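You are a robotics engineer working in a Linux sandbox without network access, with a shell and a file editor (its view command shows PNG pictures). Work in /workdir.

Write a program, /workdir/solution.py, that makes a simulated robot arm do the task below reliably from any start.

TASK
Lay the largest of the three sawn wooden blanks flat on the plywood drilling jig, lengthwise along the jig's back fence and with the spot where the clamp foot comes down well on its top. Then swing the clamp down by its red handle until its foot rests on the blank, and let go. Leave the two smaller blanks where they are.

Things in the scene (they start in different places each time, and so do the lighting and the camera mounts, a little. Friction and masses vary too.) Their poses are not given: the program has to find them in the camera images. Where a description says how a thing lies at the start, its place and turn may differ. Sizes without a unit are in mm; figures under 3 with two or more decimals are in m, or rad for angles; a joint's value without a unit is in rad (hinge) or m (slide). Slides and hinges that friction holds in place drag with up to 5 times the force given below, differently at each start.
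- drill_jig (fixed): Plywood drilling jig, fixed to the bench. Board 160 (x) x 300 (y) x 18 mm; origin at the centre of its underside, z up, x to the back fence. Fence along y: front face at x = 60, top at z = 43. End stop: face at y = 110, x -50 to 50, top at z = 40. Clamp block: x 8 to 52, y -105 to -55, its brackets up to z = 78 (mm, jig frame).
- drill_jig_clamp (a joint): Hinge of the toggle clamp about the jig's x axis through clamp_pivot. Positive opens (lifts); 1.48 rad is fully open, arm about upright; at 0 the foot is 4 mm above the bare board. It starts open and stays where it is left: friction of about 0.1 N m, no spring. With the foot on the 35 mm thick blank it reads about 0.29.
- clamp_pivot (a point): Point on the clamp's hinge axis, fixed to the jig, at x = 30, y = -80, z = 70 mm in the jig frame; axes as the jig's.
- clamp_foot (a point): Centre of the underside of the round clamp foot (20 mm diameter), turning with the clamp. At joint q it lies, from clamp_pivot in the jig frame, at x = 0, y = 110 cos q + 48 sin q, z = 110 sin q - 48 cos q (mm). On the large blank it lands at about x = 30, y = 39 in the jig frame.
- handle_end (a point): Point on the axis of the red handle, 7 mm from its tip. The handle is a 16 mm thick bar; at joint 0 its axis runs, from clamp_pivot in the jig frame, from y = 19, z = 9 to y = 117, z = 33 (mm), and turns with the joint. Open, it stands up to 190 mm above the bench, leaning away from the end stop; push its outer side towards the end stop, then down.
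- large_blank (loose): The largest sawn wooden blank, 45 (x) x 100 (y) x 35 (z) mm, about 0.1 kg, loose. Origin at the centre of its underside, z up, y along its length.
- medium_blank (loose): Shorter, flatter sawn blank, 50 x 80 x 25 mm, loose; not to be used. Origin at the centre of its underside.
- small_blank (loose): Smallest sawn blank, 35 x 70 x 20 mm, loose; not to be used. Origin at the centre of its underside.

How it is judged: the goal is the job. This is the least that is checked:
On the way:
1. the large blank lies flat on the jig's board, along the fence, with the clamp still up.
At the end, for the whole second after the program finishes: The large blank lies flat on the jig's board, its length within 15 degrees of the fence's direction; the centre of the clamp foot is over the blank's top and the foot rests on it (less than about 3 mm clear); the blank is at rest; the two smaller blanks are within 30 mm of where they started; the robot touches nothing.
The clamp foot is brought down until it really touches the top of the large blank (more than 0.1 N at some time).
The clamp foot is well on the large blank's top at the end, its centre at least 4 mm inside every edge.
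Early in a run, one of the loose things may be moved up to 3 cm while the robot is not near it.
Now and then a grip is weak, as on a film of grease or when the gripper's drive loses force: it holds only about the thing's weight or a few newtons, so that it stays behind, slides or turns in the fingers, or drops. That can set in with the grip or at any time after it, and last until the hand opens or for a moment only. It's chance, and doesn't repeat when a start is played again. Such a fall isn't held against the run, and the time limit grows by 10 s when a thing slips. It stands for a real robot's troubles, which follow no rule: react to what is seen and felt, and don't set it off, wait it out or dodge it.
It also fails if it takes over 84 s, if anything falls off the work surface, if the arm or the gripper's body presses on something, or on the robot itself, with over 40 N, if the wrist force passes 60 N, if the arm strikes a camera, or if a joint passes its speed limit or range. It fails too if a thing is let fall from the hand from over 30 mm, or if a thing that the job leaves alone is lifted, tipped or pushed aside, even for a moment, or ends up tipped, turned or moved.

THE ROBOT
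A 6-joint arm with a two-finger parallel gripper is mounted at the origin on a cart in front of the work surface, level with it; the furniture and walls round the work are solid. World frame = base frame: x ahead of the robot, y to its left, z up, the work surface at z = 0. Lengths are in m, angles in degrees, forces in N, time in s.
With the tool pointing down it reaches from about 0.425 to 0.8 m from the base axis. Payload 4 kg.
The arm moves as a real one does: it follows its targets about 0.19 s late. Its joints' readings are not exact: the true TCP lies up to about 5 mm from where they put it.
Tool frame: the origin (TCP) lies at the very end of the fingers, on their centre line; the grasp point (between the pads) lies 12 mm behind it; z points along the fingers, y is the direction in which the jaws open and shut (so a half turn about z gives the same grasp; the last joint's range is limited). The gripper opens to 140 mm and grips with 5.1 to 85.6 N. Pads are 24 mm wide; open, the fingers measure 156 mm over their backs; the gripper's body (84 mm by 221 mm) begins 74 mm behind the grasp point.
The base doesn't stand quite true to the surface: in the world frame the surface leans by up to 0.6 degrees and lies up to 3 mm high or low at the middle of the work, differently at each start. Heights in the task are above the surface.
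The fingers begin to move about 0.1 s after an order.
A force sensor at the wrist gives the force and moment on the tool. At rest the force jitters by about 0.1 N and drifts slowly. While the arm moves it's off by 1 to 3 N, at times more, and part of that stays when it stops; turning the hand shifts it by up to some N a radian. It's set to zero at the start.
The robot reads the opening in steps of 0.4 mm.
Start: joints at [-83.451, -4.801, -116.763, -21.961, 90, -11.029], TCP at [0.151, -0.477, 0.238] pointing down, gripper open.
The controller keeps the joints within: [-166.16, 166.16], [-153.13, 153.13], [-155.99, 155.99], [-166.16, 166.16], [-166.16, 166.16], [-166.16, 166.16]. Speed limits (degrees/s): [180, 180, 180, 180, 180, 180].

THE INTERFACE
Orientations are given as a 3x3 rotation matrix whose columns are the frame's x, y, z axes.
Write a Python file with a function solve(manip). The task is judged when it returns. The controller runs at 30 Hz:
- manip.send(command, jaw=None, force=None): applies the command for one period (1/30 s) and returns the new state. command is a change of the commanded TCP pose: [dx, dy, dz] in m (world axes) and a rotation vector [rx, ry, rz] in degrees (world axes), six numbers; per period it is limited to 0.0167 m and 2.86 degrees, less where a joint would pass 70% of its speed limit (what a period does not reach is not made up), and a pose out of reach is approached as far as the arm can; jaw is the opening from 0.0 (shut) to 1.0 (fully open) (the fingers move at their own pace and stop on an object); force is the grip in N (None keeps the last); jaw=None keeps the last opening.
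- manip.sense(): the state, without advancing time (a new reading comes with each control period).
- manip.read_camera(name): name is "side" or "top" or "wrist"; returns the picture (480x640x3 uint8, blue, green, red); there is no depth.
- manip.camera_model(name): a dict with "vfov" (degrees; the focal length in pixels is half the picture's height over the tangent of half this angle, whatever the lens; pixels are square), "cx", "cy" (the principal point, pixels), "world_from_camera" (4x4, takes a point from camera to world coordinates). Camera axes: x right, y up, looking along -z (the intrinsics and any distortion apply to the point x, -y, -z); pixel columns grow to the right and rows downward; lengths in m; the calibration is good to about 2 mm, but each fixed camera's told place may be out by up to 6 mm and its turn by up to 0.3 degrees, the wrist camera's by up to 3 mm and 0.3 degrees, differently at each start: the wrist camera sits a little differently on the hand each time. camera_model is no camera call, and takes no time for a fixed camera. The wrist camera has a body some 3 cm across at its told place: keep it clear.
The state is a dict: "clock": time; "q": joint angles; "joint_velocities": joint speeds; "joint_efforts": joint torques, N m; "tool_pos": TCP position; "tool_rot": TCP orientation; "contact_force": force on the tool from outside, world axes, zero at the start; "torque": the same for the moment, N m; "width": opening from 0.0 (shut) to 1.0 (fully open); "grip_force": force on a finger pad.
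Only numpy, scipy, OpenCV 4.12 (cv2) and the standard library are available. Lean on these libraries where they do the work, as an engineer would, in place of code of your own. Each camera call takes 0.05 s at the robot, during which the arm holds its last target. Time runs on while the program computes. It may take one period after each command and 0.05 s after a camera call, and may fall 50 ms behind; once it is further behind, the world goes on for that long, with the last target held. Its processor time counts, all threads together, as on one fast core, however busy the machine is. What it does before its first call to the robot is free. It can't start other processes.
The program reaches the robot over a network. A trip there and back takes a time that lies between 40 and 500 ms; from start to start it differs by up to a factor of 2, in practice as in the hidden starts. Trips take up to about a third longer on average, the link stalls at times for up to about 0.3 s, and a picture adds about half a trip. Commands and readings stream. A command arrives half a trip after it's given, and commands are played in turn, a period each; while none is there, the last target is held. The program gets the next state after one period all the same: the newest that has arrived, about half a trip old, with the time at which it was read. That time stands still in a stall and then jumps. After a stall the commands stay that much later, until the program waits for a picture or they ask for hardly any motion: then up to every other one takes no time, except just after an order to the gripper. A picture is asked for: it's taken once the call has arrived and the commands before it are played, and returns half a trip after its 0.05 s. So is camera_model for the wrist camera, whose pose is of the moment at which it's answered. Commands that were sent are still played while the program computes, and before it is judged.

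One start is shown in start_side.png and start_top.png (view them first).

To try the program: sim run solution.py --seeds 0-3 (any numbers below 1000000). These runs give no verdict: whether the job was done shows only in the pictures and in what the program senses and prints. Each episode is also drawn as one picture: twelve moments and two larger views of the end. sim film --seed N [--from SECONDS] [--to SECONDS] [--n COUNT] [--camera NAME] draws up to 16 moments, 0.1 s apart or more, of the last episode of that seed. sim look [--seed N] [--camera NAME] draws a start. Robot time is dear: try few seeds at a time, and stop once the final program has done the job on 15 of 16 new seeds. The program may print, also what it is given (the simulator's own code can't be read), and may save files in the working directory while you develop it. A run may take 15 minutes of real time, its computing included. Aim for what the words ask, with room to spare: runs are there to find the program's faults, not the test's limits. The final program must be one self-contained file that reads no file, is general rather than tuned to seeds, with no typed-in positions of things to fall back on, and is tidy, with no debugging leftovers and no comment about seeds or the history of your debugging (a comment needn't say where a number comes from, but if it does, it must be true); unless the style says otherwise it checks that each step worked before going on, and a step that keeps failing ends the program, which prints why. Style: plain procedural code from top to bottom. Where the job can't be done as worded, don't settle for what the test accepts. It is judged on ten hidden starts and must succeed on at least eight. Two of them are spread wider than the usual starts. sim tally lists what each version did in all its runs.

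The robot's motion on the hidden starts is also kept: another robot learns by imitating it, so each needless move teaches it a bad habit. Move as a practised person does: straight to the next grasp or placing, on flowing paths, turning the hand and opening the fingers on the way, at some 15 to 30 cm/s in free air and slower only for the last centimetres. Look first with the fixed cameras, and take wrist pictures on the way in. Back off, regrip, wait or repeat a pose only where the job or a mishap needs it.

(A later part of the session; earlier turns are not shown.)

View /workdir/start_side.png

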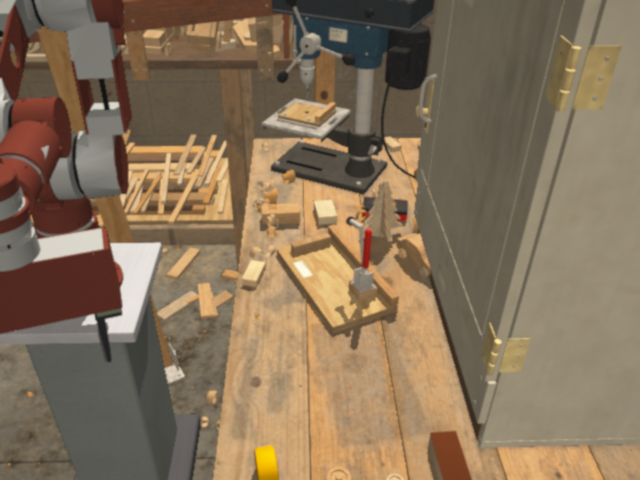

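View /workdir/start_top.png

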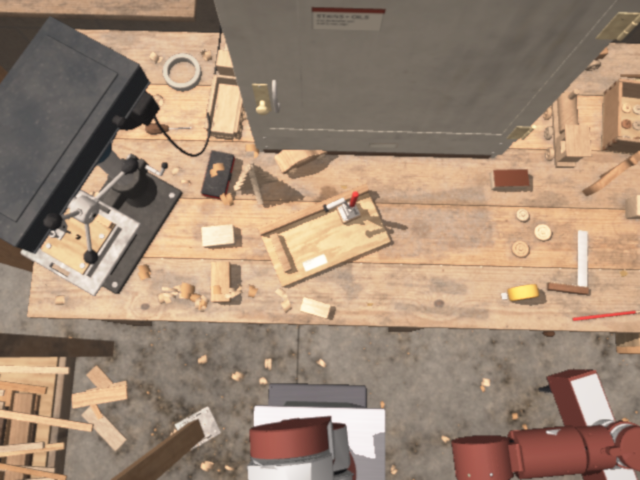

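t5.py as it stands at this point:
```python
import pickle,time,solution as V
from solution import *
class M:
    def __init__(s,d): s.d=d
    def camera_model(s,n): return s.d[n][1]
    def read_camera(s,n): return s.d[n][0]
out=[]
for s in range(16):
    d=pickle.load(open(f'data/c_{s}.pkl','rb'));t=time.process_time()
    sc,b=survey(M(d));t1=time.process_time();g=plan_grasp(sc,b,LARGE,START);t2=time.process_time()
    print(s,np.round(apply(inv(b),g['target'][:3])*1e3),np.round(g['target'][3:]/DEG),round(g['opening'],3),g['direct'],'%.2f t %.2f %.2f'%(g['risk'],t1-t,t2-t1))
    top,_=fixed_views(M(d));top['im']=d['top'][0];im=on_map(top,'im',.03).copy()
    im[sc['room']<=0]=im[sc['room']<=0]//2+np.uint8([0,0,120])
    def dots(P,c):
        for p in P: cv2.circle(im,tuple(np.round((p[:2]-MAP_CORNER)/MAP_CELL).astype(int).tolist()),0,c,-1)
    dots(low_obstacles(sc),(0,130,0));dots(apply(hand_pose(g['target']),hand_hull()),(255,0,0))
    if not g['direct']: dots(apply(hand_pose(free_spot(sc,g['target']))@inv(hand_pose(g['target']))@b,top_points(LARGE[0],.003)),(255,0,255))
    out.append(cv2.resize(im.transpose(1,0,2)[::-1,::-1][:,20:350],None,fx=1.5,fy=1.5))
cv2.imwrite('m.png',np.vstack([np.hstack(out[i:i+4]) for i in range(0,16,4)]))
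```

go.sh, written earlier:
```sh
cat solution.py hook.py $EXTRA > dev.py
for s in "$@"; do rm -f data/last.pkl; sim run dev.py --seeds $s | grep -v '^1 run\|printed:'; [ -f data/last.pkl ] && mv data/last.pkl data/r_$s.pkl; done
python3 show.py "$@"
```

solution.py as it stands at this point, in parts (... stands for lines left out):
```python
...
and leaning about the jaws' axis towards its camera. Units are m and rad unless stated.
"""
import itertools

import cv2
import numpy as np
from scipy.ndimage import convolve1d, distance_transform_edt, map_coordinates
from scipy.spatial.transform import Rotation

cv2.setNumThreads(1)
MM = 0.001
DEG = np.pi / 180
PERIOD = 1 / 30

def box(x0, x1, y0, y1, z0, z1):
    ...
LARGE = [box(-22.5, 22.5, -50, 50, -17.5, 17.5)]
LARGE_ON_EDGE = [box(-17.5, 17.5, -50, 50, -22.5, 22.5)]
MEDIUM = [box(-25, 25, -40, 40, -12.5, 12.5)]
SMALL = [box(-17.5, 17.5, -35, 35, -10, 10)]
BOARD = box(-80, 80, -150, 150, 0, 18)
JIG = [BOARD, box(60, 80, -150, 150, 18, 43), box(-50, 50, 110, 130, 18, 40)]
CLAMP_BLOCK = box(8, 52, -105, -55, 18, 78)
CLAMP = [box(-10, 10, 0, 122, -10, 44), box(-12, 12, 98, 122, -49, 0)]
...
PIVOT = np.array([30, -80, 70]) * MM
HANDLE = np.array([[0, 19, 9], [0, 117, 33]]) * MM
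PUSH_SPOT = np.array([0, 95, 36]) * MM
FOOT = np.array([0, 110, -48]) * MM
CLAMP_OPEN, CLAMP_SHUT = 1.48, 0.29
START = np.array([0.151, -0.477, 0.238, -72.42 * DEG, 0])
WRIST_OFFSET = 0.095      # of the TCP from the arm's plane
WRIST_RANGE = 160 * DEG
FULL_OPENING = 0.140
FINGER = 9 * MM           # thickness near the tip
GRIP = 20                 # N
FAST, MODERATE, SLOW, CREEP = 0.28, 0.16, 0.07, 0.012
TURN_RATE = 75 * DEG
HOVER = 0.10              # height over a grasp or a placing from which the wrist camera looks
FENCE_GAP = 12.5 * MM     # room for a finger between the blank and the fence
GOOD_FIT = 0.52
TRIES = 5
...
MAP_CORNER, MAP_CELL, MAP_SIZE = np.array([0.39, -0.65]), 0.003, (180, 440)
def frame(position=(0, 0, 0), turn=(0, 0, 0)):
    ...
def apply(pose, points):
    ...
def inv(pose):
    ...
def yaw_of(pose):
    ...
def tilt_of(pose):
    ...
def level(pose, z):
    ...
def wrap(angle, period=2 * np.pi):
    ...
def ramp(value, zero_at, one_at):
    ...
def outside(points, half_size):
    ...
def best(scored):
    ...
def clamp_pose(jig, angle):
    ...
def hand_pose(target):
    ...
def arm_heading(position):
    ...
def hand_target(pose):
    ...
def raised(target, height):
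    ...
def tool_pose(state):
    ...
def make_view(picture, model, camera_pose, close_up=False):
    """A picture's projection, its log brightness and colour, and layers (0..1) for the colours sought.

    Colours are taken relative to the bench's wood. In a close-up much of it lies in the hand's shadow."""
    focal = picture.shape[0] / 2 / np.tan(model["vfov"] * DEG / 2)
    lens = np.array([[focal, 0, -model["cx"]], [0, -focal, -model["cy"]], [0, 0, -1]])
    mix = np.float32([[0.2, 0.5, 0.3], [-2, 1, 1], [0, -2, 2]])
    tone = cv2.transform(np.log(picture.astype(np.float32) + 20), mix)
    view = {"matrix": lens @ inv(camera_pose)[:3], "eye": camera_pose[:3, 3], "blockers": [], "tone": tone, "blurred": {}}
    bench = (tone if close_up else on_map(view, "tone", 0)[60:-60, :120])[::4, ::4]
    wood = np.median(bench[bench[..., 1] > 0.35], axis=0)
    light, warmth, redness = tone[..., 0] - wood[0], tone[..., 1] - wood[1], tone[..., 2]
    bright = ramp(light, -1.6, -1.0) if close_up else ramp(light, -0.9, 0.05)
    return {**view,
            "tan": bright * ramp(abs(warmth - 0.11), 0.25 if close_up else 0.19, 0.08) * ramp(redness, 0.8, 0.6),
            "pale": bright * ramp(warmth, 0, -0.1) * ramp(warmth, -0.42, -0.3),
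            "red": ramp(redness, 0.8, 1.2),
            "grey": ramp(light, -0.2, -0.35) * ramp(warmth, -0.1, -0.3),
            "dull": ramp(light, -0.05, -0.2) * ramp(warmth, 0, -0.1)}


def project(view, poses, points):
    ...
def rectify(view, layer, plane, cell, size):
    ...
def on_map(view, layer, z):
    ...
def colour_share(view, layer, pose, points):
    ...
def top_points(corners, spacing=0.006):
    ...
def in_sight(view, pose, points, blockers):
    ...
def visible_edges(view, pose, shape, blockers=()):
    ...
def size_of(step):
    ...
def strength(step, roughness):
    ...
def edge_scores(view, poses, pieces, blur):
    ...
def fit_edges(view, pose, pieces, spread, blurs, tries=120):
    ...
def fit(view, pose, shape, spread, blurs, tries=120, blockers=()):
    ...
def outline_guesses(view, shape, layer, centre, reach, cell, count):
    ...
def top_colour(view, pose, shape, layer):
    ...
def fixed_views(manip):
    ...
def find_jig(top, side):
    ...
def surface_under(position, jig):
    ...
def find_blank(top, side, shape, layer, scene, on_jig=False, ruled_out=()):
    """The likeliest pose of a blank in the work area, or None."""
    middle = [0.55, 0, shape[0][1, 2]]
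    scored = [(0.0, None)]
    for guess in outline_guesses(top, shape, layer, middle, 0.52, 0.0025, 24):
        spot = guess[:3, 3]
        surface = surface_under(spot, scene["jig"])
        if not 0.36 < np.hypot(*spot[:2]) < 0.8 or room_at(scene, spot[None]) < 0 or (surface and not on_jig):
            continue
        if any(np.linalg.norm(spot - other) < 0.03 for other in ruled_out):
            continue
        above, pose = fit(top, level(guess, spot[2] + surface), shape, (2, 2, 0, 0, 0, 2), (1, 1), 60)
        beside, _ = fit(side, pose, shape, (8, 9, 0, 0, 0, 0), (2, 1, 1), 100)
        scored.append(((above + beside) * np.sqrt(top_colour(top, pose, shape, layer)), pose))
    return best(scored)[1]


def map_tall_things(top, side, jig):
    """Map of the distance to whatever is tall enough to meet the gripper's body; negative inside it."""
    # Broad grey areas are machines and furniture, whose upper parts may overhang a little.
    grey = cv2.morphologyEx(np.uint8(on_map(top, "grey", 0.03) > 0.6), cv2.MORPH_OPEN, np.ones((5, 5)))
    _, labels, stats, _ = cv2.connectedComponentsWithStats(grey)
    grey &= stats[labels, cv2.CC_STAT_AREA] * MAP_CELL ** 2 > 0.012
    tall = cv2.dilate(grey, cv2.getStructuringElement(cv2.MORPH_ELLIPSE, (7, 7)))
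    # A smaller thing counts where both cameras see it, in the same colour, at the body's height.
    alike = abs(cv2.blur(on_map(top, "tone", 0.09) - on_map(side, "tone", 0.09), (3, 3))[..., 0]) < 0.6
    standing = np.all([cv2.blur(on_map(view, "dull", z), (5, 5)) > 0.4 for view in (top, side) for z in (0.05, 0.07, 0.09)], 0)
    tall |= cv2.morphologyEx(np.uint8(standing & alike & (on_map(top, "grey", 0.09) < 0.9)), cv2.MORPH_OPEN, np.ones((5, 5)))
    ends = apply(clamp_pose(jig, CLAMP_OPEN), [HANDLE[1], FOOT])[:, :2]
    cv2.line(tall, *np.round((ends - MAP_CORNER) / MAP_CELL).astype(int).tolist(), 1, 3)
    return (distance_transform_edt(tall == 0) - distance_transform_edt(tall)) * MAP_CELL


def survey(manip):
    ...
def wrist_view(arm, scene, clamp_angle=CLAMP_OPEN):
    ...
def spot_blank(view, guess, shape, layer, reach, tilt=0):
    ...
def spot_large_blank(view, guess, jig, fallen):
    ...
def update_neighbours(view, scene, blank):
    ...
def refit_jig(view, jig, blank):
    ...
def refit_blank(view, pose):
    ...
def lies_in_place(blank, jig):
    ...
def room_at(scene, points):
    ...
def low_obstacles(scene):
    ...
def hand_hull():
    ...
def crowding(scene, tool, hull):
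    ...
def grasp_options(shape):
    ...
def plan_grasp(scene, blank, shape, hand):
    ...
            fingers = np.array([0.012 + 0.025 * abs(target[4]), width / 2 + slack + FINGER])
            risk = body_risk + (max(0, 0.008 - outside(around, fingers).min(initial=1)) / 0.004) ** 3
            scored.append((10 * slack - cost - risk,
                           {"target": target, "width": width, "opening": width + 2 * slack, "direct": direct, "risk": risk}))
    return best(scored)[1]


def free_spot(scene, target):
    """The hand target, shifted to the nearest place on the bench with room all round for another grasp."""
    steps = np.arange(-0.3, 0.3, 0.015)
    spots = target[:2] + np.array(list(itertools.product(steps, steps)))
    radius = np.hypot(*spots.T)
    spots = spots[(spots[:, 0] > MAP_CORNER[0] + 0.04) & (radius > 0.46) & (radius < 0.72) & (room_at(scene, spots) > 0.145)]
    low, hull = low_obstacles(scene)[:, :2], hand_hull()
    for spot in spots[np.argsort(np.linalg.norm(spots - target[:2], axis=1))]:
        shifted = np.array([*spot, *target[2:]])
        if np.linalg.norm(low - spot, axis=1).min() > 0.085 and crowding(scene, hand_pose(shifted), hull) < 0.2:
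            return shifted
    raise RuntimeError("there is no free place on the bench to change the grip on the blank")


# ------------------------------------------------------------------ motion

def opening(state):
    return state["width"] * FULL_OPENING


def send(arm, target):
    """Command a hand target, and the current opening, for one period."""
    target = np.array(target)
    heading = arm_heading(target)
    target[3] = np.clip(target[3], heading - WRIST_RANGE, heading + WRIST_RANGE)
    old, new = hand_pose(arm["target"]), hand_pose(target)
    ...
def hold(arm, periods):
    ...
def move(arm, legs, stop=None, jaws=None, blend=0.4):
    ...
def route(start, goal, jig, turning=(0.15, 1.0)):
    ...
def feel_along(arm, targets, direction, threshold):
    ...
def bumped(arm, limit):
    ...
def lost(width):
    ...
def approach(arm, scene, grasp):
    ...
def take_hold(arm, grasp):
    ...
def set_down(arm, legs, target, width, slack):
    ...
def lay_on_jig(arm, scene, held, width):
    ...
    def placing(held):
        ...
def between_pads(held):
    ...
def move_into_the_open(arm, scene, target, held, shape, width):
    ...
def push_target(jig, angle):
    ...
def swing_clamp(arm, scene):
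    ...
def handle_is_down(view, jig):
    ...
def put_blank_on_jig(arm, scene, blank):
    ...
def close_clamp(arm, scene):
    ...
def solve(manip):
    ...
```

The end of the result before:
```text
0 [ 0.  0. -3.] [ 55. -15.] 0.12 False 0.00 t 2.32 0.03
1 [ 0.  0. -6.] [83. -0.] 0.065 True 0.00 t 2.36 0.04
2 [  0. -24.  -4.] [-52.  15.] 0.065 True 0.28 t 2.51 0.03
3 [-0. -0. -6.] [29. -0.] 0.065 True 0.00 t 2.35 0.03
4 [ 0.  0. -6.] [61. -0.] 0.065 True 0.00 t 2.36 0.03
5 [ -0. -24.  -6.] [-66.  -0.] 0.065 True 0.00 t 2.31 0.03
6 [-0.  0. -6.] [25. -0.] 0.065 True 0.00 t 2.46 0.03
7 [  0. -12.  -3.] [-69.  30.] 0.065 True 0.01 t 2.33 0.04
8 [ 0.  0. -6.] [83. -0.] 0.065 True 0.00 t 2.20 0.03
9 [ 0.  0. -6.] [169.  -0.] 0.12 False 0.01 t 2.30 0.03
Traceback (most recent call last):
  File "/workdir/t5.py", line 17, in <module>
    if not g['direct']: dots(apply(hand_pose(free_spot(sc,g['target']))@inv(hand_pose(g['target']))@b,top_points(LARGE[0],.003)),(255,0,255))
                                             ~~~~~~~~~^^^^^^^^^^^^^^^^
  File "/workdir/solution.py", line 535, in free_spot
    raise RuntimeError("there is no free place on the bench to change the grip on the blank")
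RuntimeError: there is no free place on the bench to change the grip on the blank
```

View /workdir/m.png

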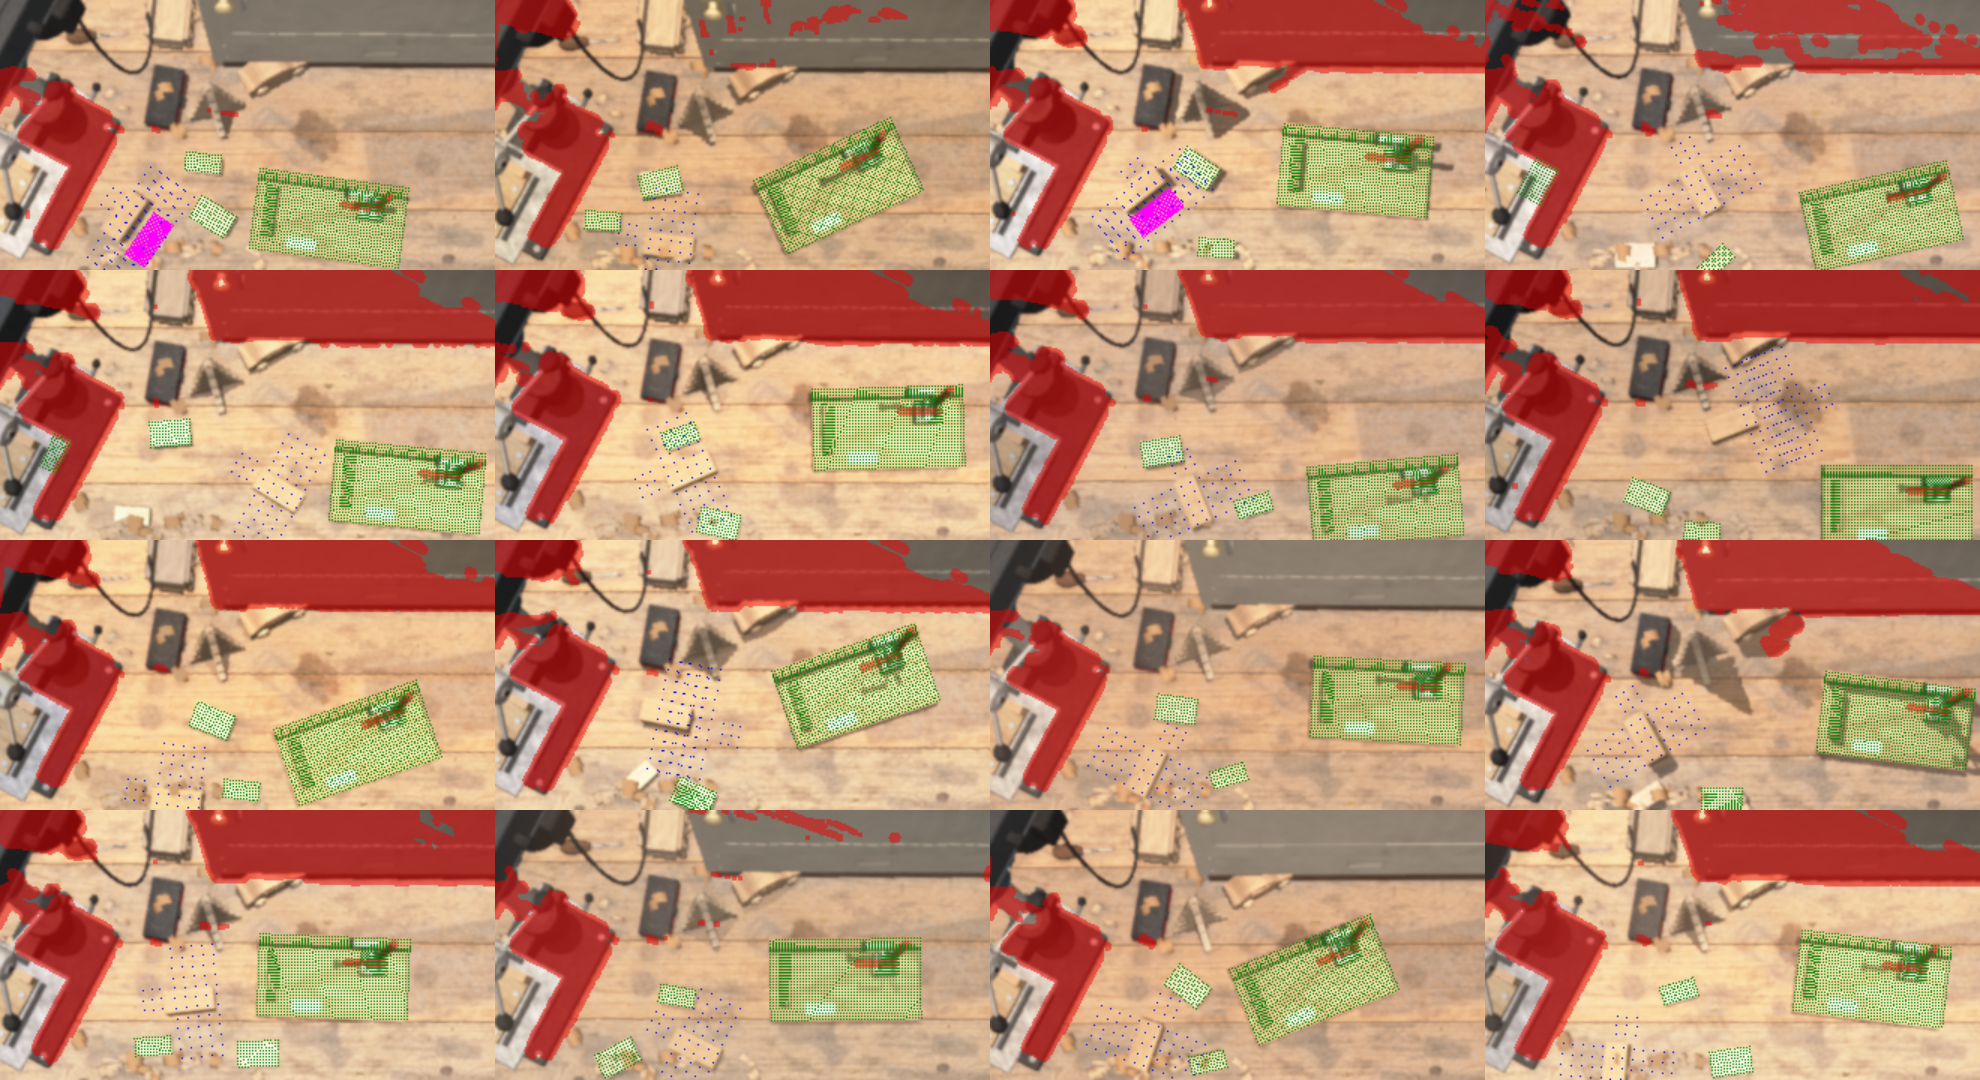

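```bash
cd /workdir; cat > ed.py <<'E'
s=open('solution.py').read()
def rep(a,b):
    global s
    assert s.count(a)==1,(s.count(a),a)
    s=s.replace(a,b)
def between(a,b,t):
    global s
    i=s.index(a);j=s.index(b,i);s=s[:i]+t+s[j:]
def save(): open('solution.py','w').write(s)
E
python3 - <<'E'
from ed import *
between('def free_spot','# ------------------------------------------------------------------ motion','''def free_spot(scene, target):
    """The hand target, shifted and turned to a near place on the bench with room all round for another grasp."""
    steps = np.arange(-0.36, 0.36, 0.015)
    spots = target[:2] + np.array(list(itertools.product(steps, steps)))
    radius = np.hypot(*spots.T)
    spots = spots[(spots[:, 0] > MAP_CORNER[0] + 0.04) & (radius > 0.45) & (radius < 0.72)]
    gaps = KDTree(low_obstacles(scene)[:, :2]).query(spots)[0]
    costs = (np.linalg.norm(spots - target[:2], axis=1) + 10 * np.maximum(0, 0.145 - room_at(scene, spots))
             + 20 * np.maximum(0, 0.085 - gaps))
    hull, scored = hand_hull(), []
    for k, turn in itertools.product(np.argsort(costs)[:30], np.arange(-120, 121, 30) * DEG):
        tool = hand_pose([*spots[k], target[2], target[3] + turn, target[4]])
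        shifted = hand_target(tool)
        scored.append((-costs[k] - abs(shifted[3] - target[3]) / 10 - crowding(scene, tool, hull), shifted, gaps[k]))
    score, shifted, gap = best(scored)
    if score < -2 or gap < 0.07:
        raise RuntimeError("there is no free place on the bench to change the grip on the blank")
    return shifted


''')
rep('from scipy.spatial.transform','from scipy.spatial import KDTree\nfrom scipy.spatial.transform')
between('    scored = [(0.0, None)]','def map_tall','''    candidates = []
    for guess in outline_guesses(top, shape, layer, middle, 0.52, 0.0025 if shape is LARGE else 0.004, 24):
        spot = guess[:3, 3]
        surface = surface_under(spot, scene["jig"])
        if (0.36 < np.hypot(*spot[:2]) < 0.8 and room_at(scene, spot[None]) > 0 and (on_jig or not surface)
                and all(np.linalg.norm(spot - other) > 0.03 for other in ruled_out)):
            candidates.append(level(guess, spot[2] + surface))
    scored = [(0.0, None)]
    for guess in candidates[:10 if shape is LARGE else 4]:
        above, pose = fit(top, guess, shape, (2, 2, 0, 0, 0, 2), (1, 1), 60)
        beside, _ = fit(side, pose, shape, (8, 9, 0, 0, 0, 0), (2, 1, 1), 100)
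        scored.append(((above + beside) * np.sqrt(top_colour(top, pose, shape, layer)), pose))
    return best(scored)[1]


''')
save()
E
rm m.png; OMP_NUM_THREADS=1 python3 t5.py
```

View /workdir/m.png

```text
0 [ 0.  0. -3.] [ 55. -15.] 0.12 False 0.00 t 1.53 0.03
1 [ 0.  0. -6.] [83. -0.] 0.065 True 0.00 t 1.51 0.02
2 [  0. -24.  -4.] [-52.  15.] 0.065 True 0.28 t 1.54 0.03
3 [-0. -0. -6.] [29. -0.] 0.065 True 0.00 t 1.68 0.03
4 [ 0.  0. -6.] [61. -0.] 0.065 True 0.00 t 1.72 0.03
5 [  0. -12.  -6.] [114.  -0.] 0.055 True 0.01 t 1.66 0.03
6 [-0.  0. -6.] [25. -0.] 0.065 True 0.00 t 1.59 0.03
7 [  0. -12.  -3.] [-69.  30.] 0.065 True 0.01 t 1.52 0.04
8 [ 0.  0. -6.] [83. -0.] 0.065 True 0.00 t 1.74 0.03
9 [ 0.  0. -6.] [169.  -0.] 0.12 False 0.01 t 1.69 0.03
10 [ 0.  0. -6.] [-27.  -0.] 0.065 True 0.00 t 1.62 0.04
11 [-0.  0. -6.] [31. -0.] 0.065 True 0.00 t 1.61 0.03
12 [ 0.  0. -6.] [96. -0.] 0.065 True 0.00 t 1.76 0.04
13 [ 0.  0. -6.] [64. -0.] 0.065 True 0.00 t 1.62 0.03
14 [ 0.  0. -6.] [-20.  -0.] 0.065 True 0.00 t 1.60 0.03
15 [-0.  0. -6.] [-5. -0.] 0.065 True 0.00 t 1.62 0.03
```

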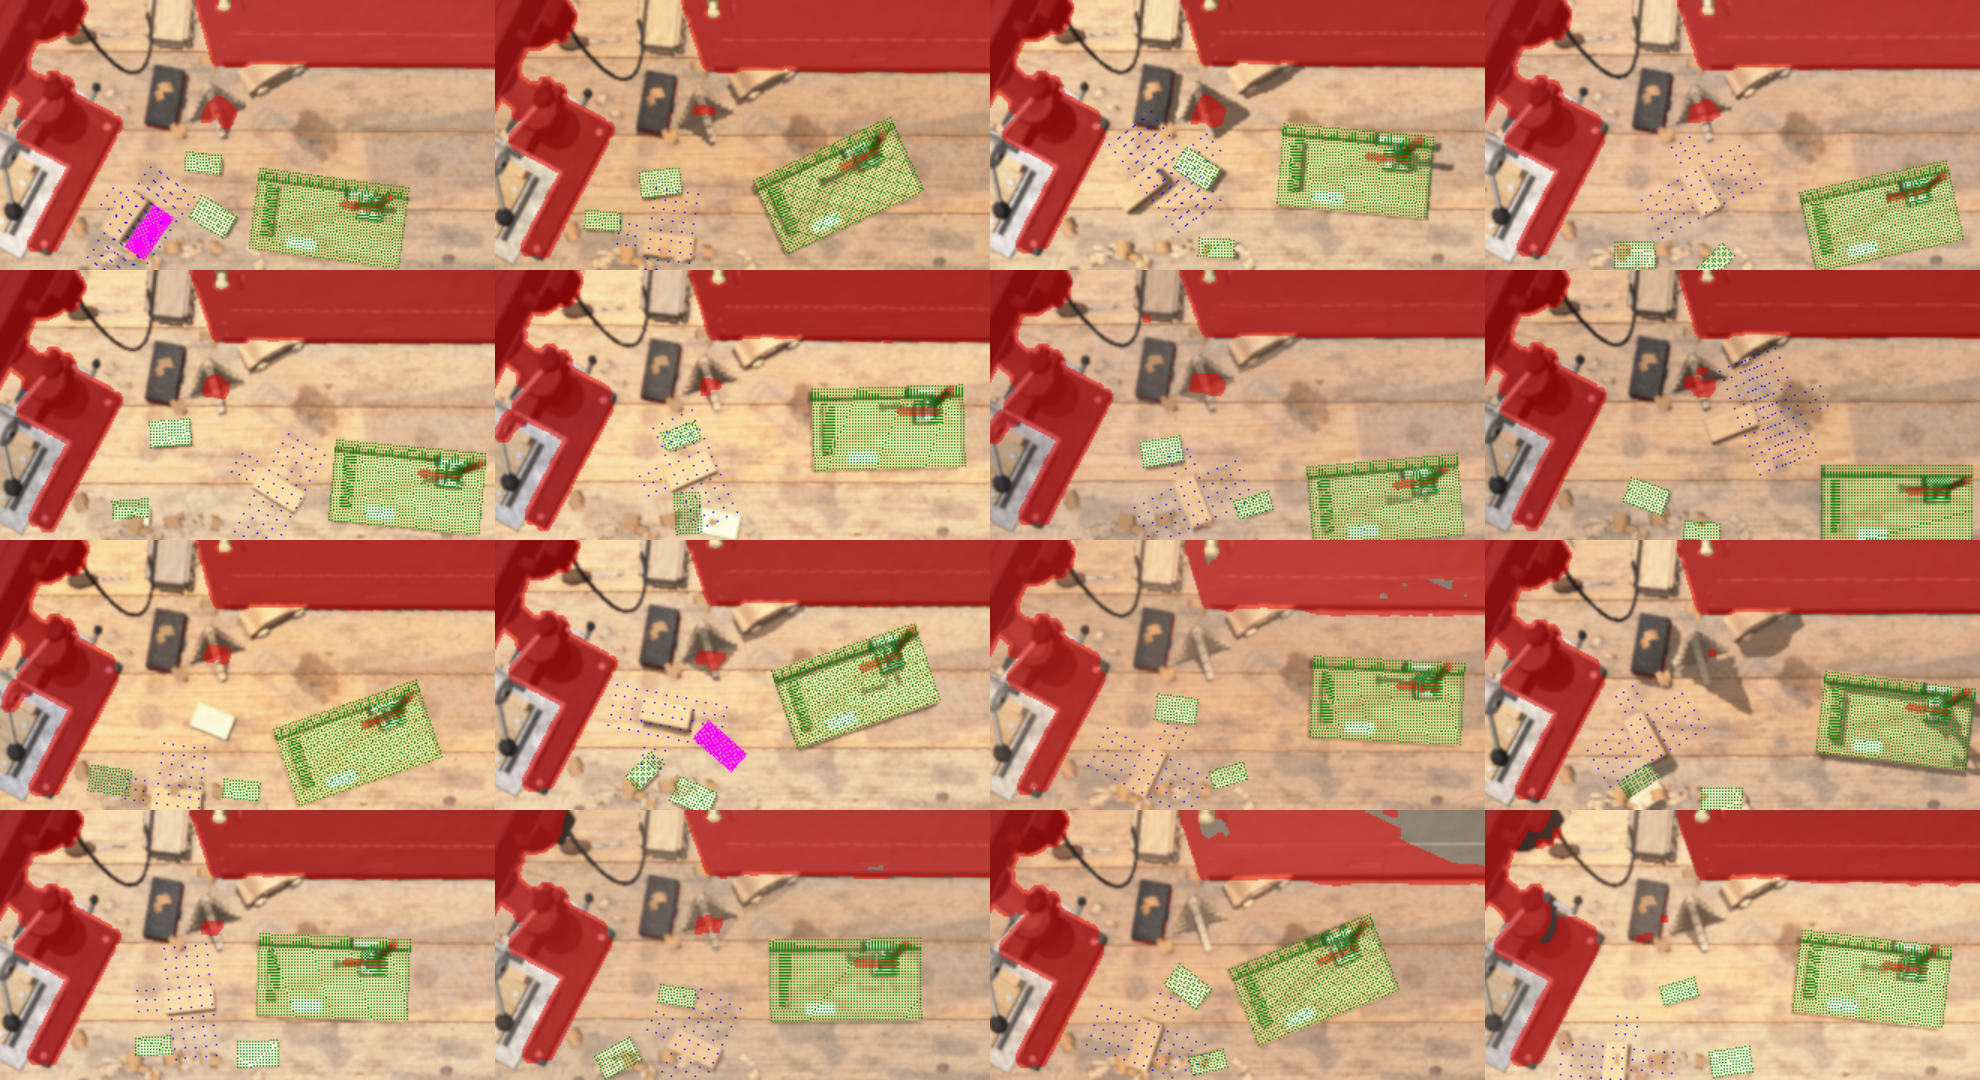

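```bash
cd /workdir; python3 - <<'E'
from ed import *
rep('"pale": bright * ramp(warmth, 0, -0.1) * ramp(warmth, -0.42, -0.3),','"pale": (bright if close_up else ramp(light, -0.1, 0.12)) * ramp(warmth, 0, -0.1),')
rep('ramp(light, -0.05, -0.2) * ramp(warmth, 0, -0.1)}','ramp(light, 0, -0.15) * ramp(warmth, 0, -0.08)}')
between('    grey = cv2.morph','    ends = apply(clamp_pose(jig, CLAMP_OPEN), [HANDLE','''    grey = cv2.morphologyEx(np.uint8(on_map(top, "grey", 0.03) > 0.6), cv2.MORPH_CLOSE, np.ones((3, 3)))
    grey = cv2.morphologyEx(grey, cv2.MORPH_OPEN, np.ones((4, 4)))
    _, labels, stats, _ = cv2.connectedComponentsWithStats(grey)
    grey &= stats[labels, cv2.CC_STAT_AREA] * MAP_CELL ** 2 > 0.015
    tall = cv2.dilate(grey, cv2.getStructuringElement(cv2.MORPH_ELLIPSE, (7, 7)))
    # Dull wooden things count where both cameras see them all the way up to the body's height.
    standing = np.all([cv2.blur(on_map(view, "dull", z) - on_map(view, "grey", z) * (view is top), (5, 5)) > 0.3
                       for view in (top, side) for z in (0.07, 0.09, 0.11)], 0)
    tall |= cv2.morphologyEx(np.uint8(standing), cv2.MORPH_OPEN, np.ones((6, 6)))
''')
save()
E
rm m.png; OMP_NUM_THREADS=1 python3 t5.py; mv m.png m2.png; bash go.sh 3 1
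```

View /workdir/m2.png

View /workdir/m.png

```text
0 [ 0.  0. -3.] [ 55. -15.] 0.12 False 0.00 t 1.62 0.03
1 [ 0. 12. -6.] [83. -0.] 0.065 True 0.00 t 1.57 0.03
2 [  0. -24.  -4.] [-52.  15.] 0.065 True 0.16 t 1.55 0.03
3 [-0. -0. -6.] [29. -0.] 0.065 True 0.00 t 1.50 0.03
4 [ 0.  0. -6.] [61. -0.] 0.065 True 0.00 t 1.56 0.03
5 [ 0.  0. -6.] [114.  -0.] 0.065 True 0.00 t 1.52 0.04
6 [-0.  0. -6.] [25. -0.] 0.065 True 0.00 t 1.62 0.02
7 [  0. -24.  -3.] [-69.  30.] 0.065 True 0.00 t 1.58 0.02
8 [ 0.  0. -6.] [83. -0.] 0.065 True 0.00 t 1.57 0.04
9 [ 0.  0. -6.] [169.  -0.] 0.12 False 0.00 t 1.55 0.03
10 [  0. -12.  -6.] [-27.  -0.] 0.065 True 0.00 t 1.43 0.03
11 [-0.  0. -6.] [31. -0.] 0.065 True 0.00 t 1.51 0.03
12 [ 0. 12. -6.] [96. -0.] 0.065 True 0.00 t 1.54 0.03
13 [ 0.  0. -6.] [64. -0.] 0.065 True 0.00 t 1.43 0.03
14 [ -0. -12.  -4.] [-20.  15.] 0.065 True 0.00 t 1.61 0.05
15 [-0.  0. -6.] [-5. -0.] 0.065 True 0.00 t 1.63 0.03
seed 3: stopped at 36.15 s: the arm or the gripper's body pressed on something with over 40 N (gripper body/arm wrist3 on white_cabinet_c19) (36.15 s, 2.47 s of it while the program computed)
  peaks (forces smoothed over 0.04 s; joint_speed as a share of its limit): {'wrist_N': 43.71, 'joint_speed': 0.47}
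      1.6 survey jig (496.8 -184.1 0.0 yaw 12.4 tilt 0.0) blank (544.9 176.6 35.0 yaw 119.2 tilt 0.0) others ['(418.1 309.4 25.0 yaw 0.6 tilt 0.0)', '(403.7 146.9 20.0 yaw 44.3 tilt 0.0)']
      1.6 plan_grasp off [-0. -0. -6.] yaw 29 lean -0 open 65 direct True risk 0.00
      5.7 fit_edges calib 0.77 (0.3 -0.0 0.0 yaw 0.0 tilt 0.0)
      5.8 spot_blank tan 0.48 (557.5 213.6 47.8 yaw 29.2 tilt 0.0)
    The large blank is not under the hand; looking again with the fixed cameras.
     10.7 plan_grasp off [ 0. -0. -6.] yaw 89 lean -0 open 65 direct True risk 0.00
     14.5 spot_blank tan 0.50 (537.6 64.0 43.3 yaw 0.8 tilt 0.0)
    The large blank is not under the hand; looking again with the fixed cameras.
     19.2 plan_grasp off [  0. -12.  -3.] yaw -91 lean 30 open 65 direct True risk 0.00
     24.1 spot_blank tan 0.51 (528.5 373.5 28.0 yaw 1.5 tilt 0.0)
    The large blank is not under the hand; looking again with the fixed cameras.
     29.7 plan_grasp off [ 0.  0. -1.] yaw 88 lean -30 open 120 direct False risk 0.27
     34.7 spot_blank tan 0.49 (592.2 366.0 49.0 yaw 0.1 tilt 0.0)
    The large blank is not under the hand; looking again with the fixed cameras.
seed 3 drawn, picture: /workdir/pics/film_19_3.png
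seed 1: ran (45.26 s, 2.75 s of it while the program computed)
  peaks (forces smoothed over 0.04 s; joint_speed as a share of its limit): {'wrist_N': 32.23, 'joint_speed': 0.42}
      1.7 survey jig (557.4 -78.9 0.0 yaw 24.9 tilt 0.0) blank (436.2 258.7 35.0 yaw 172.9 tilt 0.0) others ['(560.4 275.9 25.0 yaw 14.7 tilt 0.0)', '(487.2 392.9 20.0 yaw 175.7 tilt 0.0)']
      1.7 plan_grasp off [ 0. 12. -6.] yaw 83 lean -0 open 65 direct True risk 0.00
      6.0 fit_edges calib 0.83 (-1.2 -2.1 0.0 yaw 0.0 tilt 0.0)
      6.1 spot_blank tan 0.54 (466.2 274.3 60.8 yaw 173.4 tilt 0.0)
      6.2 spot_blank pale 0.64 (558.6 278.1 23.7 yaw 8.1 tilt 0.0)
      6.2 spot_blank pale 0.76 (487.6 391.3 14.1 yaw 177.5 tilt 0.0)
      6.2 plan_grasp off [ 0. -0. -5.] yaw -97 lean -0 open 65 direct True risk 0.00
    The grip on the large blank is not firm; trying again.
     11.5 plan_grasp off [ 0. -0. -5.] yaw -97 lean -0 open 65 direct True risk 0.00
     13.1 spot_blank tan 0.58 (458.2 244.2 36.6 yaw 173.1 tilt 0.0)
     13.2 spot_blank tan 0.74 (461.3 245.0 12.9 yaw 173.7 tilt 1.0)
     13.4 spot_blank tan 0.51 (458.2 244.4 50.4 yaw 173.8 tilt 0.0)
     13.4 spot_blank pale 0.68 (556.5 268.9 30.3 yaw 6.3 tilt 0.0)
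     13.4 plan_grasp off [ 0.  0. -6.] yaw 84 lean -0 open 65 direct True risk 0.00
     20.0 refit_blank 0.73 rel (-0.2 0.9 0.6 yaw 0.0 tilt 0.0)
     20.2 refit_jig (558.1 -83.1 -0.7 yaw 24.5 tilt 0.0) 0.59
     22.5 feel_along True after 7.7 mm (cmd 14.0)
     23.3 refit_blank 0.69 rel (-1.4 0.3 -0.4 yaw 0.4 tilt 0.0)
     23.3 lies_in_place False (26.7 43.3 35.1 yaw -179.6 tilt 0.0)
    The large blank slipped or does not lie in place; fetching it again.
     23.3 plan_grasp off [ -0. -12.  10.] yaw 114 lean -0 open 65 direct False risk 0.00
     25.0 spot_blank tan 0.59 (564.0 -32.2 34.9 yaw -155.5 tilt 0.0)
     25.1 spot_blank tan 0.62 (566.9 -28.4 71.7 yaw 23.9 tilt 8.6)
     25.2 spot_blank tan 0.51 (515.0 24.2 55.0 yaw 114.5 tilt 0.0)
     25.3 refit_jig (557.7 -82.8 -0.9 yaw 24.3 tilt 0.0) 0.61
     25.3 lies_in_place False (26.7 43.5 35.8 yaw -179.8 tilt 0.0)
     25.3 plan_grasp off [  0. -12.  10.] yaw 114 lean -0 open 65 direct False risk 0.00
    The large blank cannot go onto the jig as it lies; moving it into the open first.
     30.0 feel_along True after 5.9 mm (cmd 12.4)
     30.3 plan_grasp off [ 0.  0. -6.] yaw 114 lean -0 open 65 direct True risk 0.00
     31.9 spot_blank tan 0.68 (493.5 131.9 15.5 yaw -155.6 tilt 0.0)
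     31.9 plan_grasp off [ 0.  0. -6.] yaw 114 lean -0 open 65 direct True risk 0.00
     35.8 refit_blank 0.72 rel (-0.5 -0.4 -0.0 yaw 0.6 tilt 0.0)
     35.9 refit_jig (557.7 -83.2 -1.2 yaw 24.3 tilt 0.0) 0.60
     38.1 feel_along True after 5.5 mm (cmd 12.8)
     38.8 refit_blank 0.68 rel (-1.3 0.8 1.4 yaw 0.5 tilt 0.0)
     38.8 lies_in_place False (26.6 44.8 36.9 yaw -179.5 tilt 0.0)
    The large blank slipped or does not lie in place; fetching it again.
     38.9 plan_grasp off [  0. -12.  10.] yaw 114 lean -0 open 65 direct False risk 0.00
     40.7 spot_blank tan 0.58 (563.5 -31.2 34.4 yaw -155.1 tilt 0.0)
     40.8 spot_blank tan 0.66 (567.9 -24.6 82.7 yaw 26.9 tilt 10.7)
     40.9 spot_blank tan 0.50 (575.1 -21.9 55.6 yaw 24.1 tilt 0.0)
     41.0 refit_jig (557.8 -82.6 -0.6 yaw 24.3 tilt 0.0) 0.59
     41.0 lies_in_place False (33.2 48.7 83.3 yaw 2.6 tilt 10.7)
     41.0 plan_grasp off [ 0.  0. -6.] yaw 116 lean 10 open 65 direct True risk 0.00
    The grip on the large blank is not firm; trying again.
    Stopped: the large blank is not in place after 5 tries.
seed 1 drawn, picture: /workdir/pics/film_20_1.png
```

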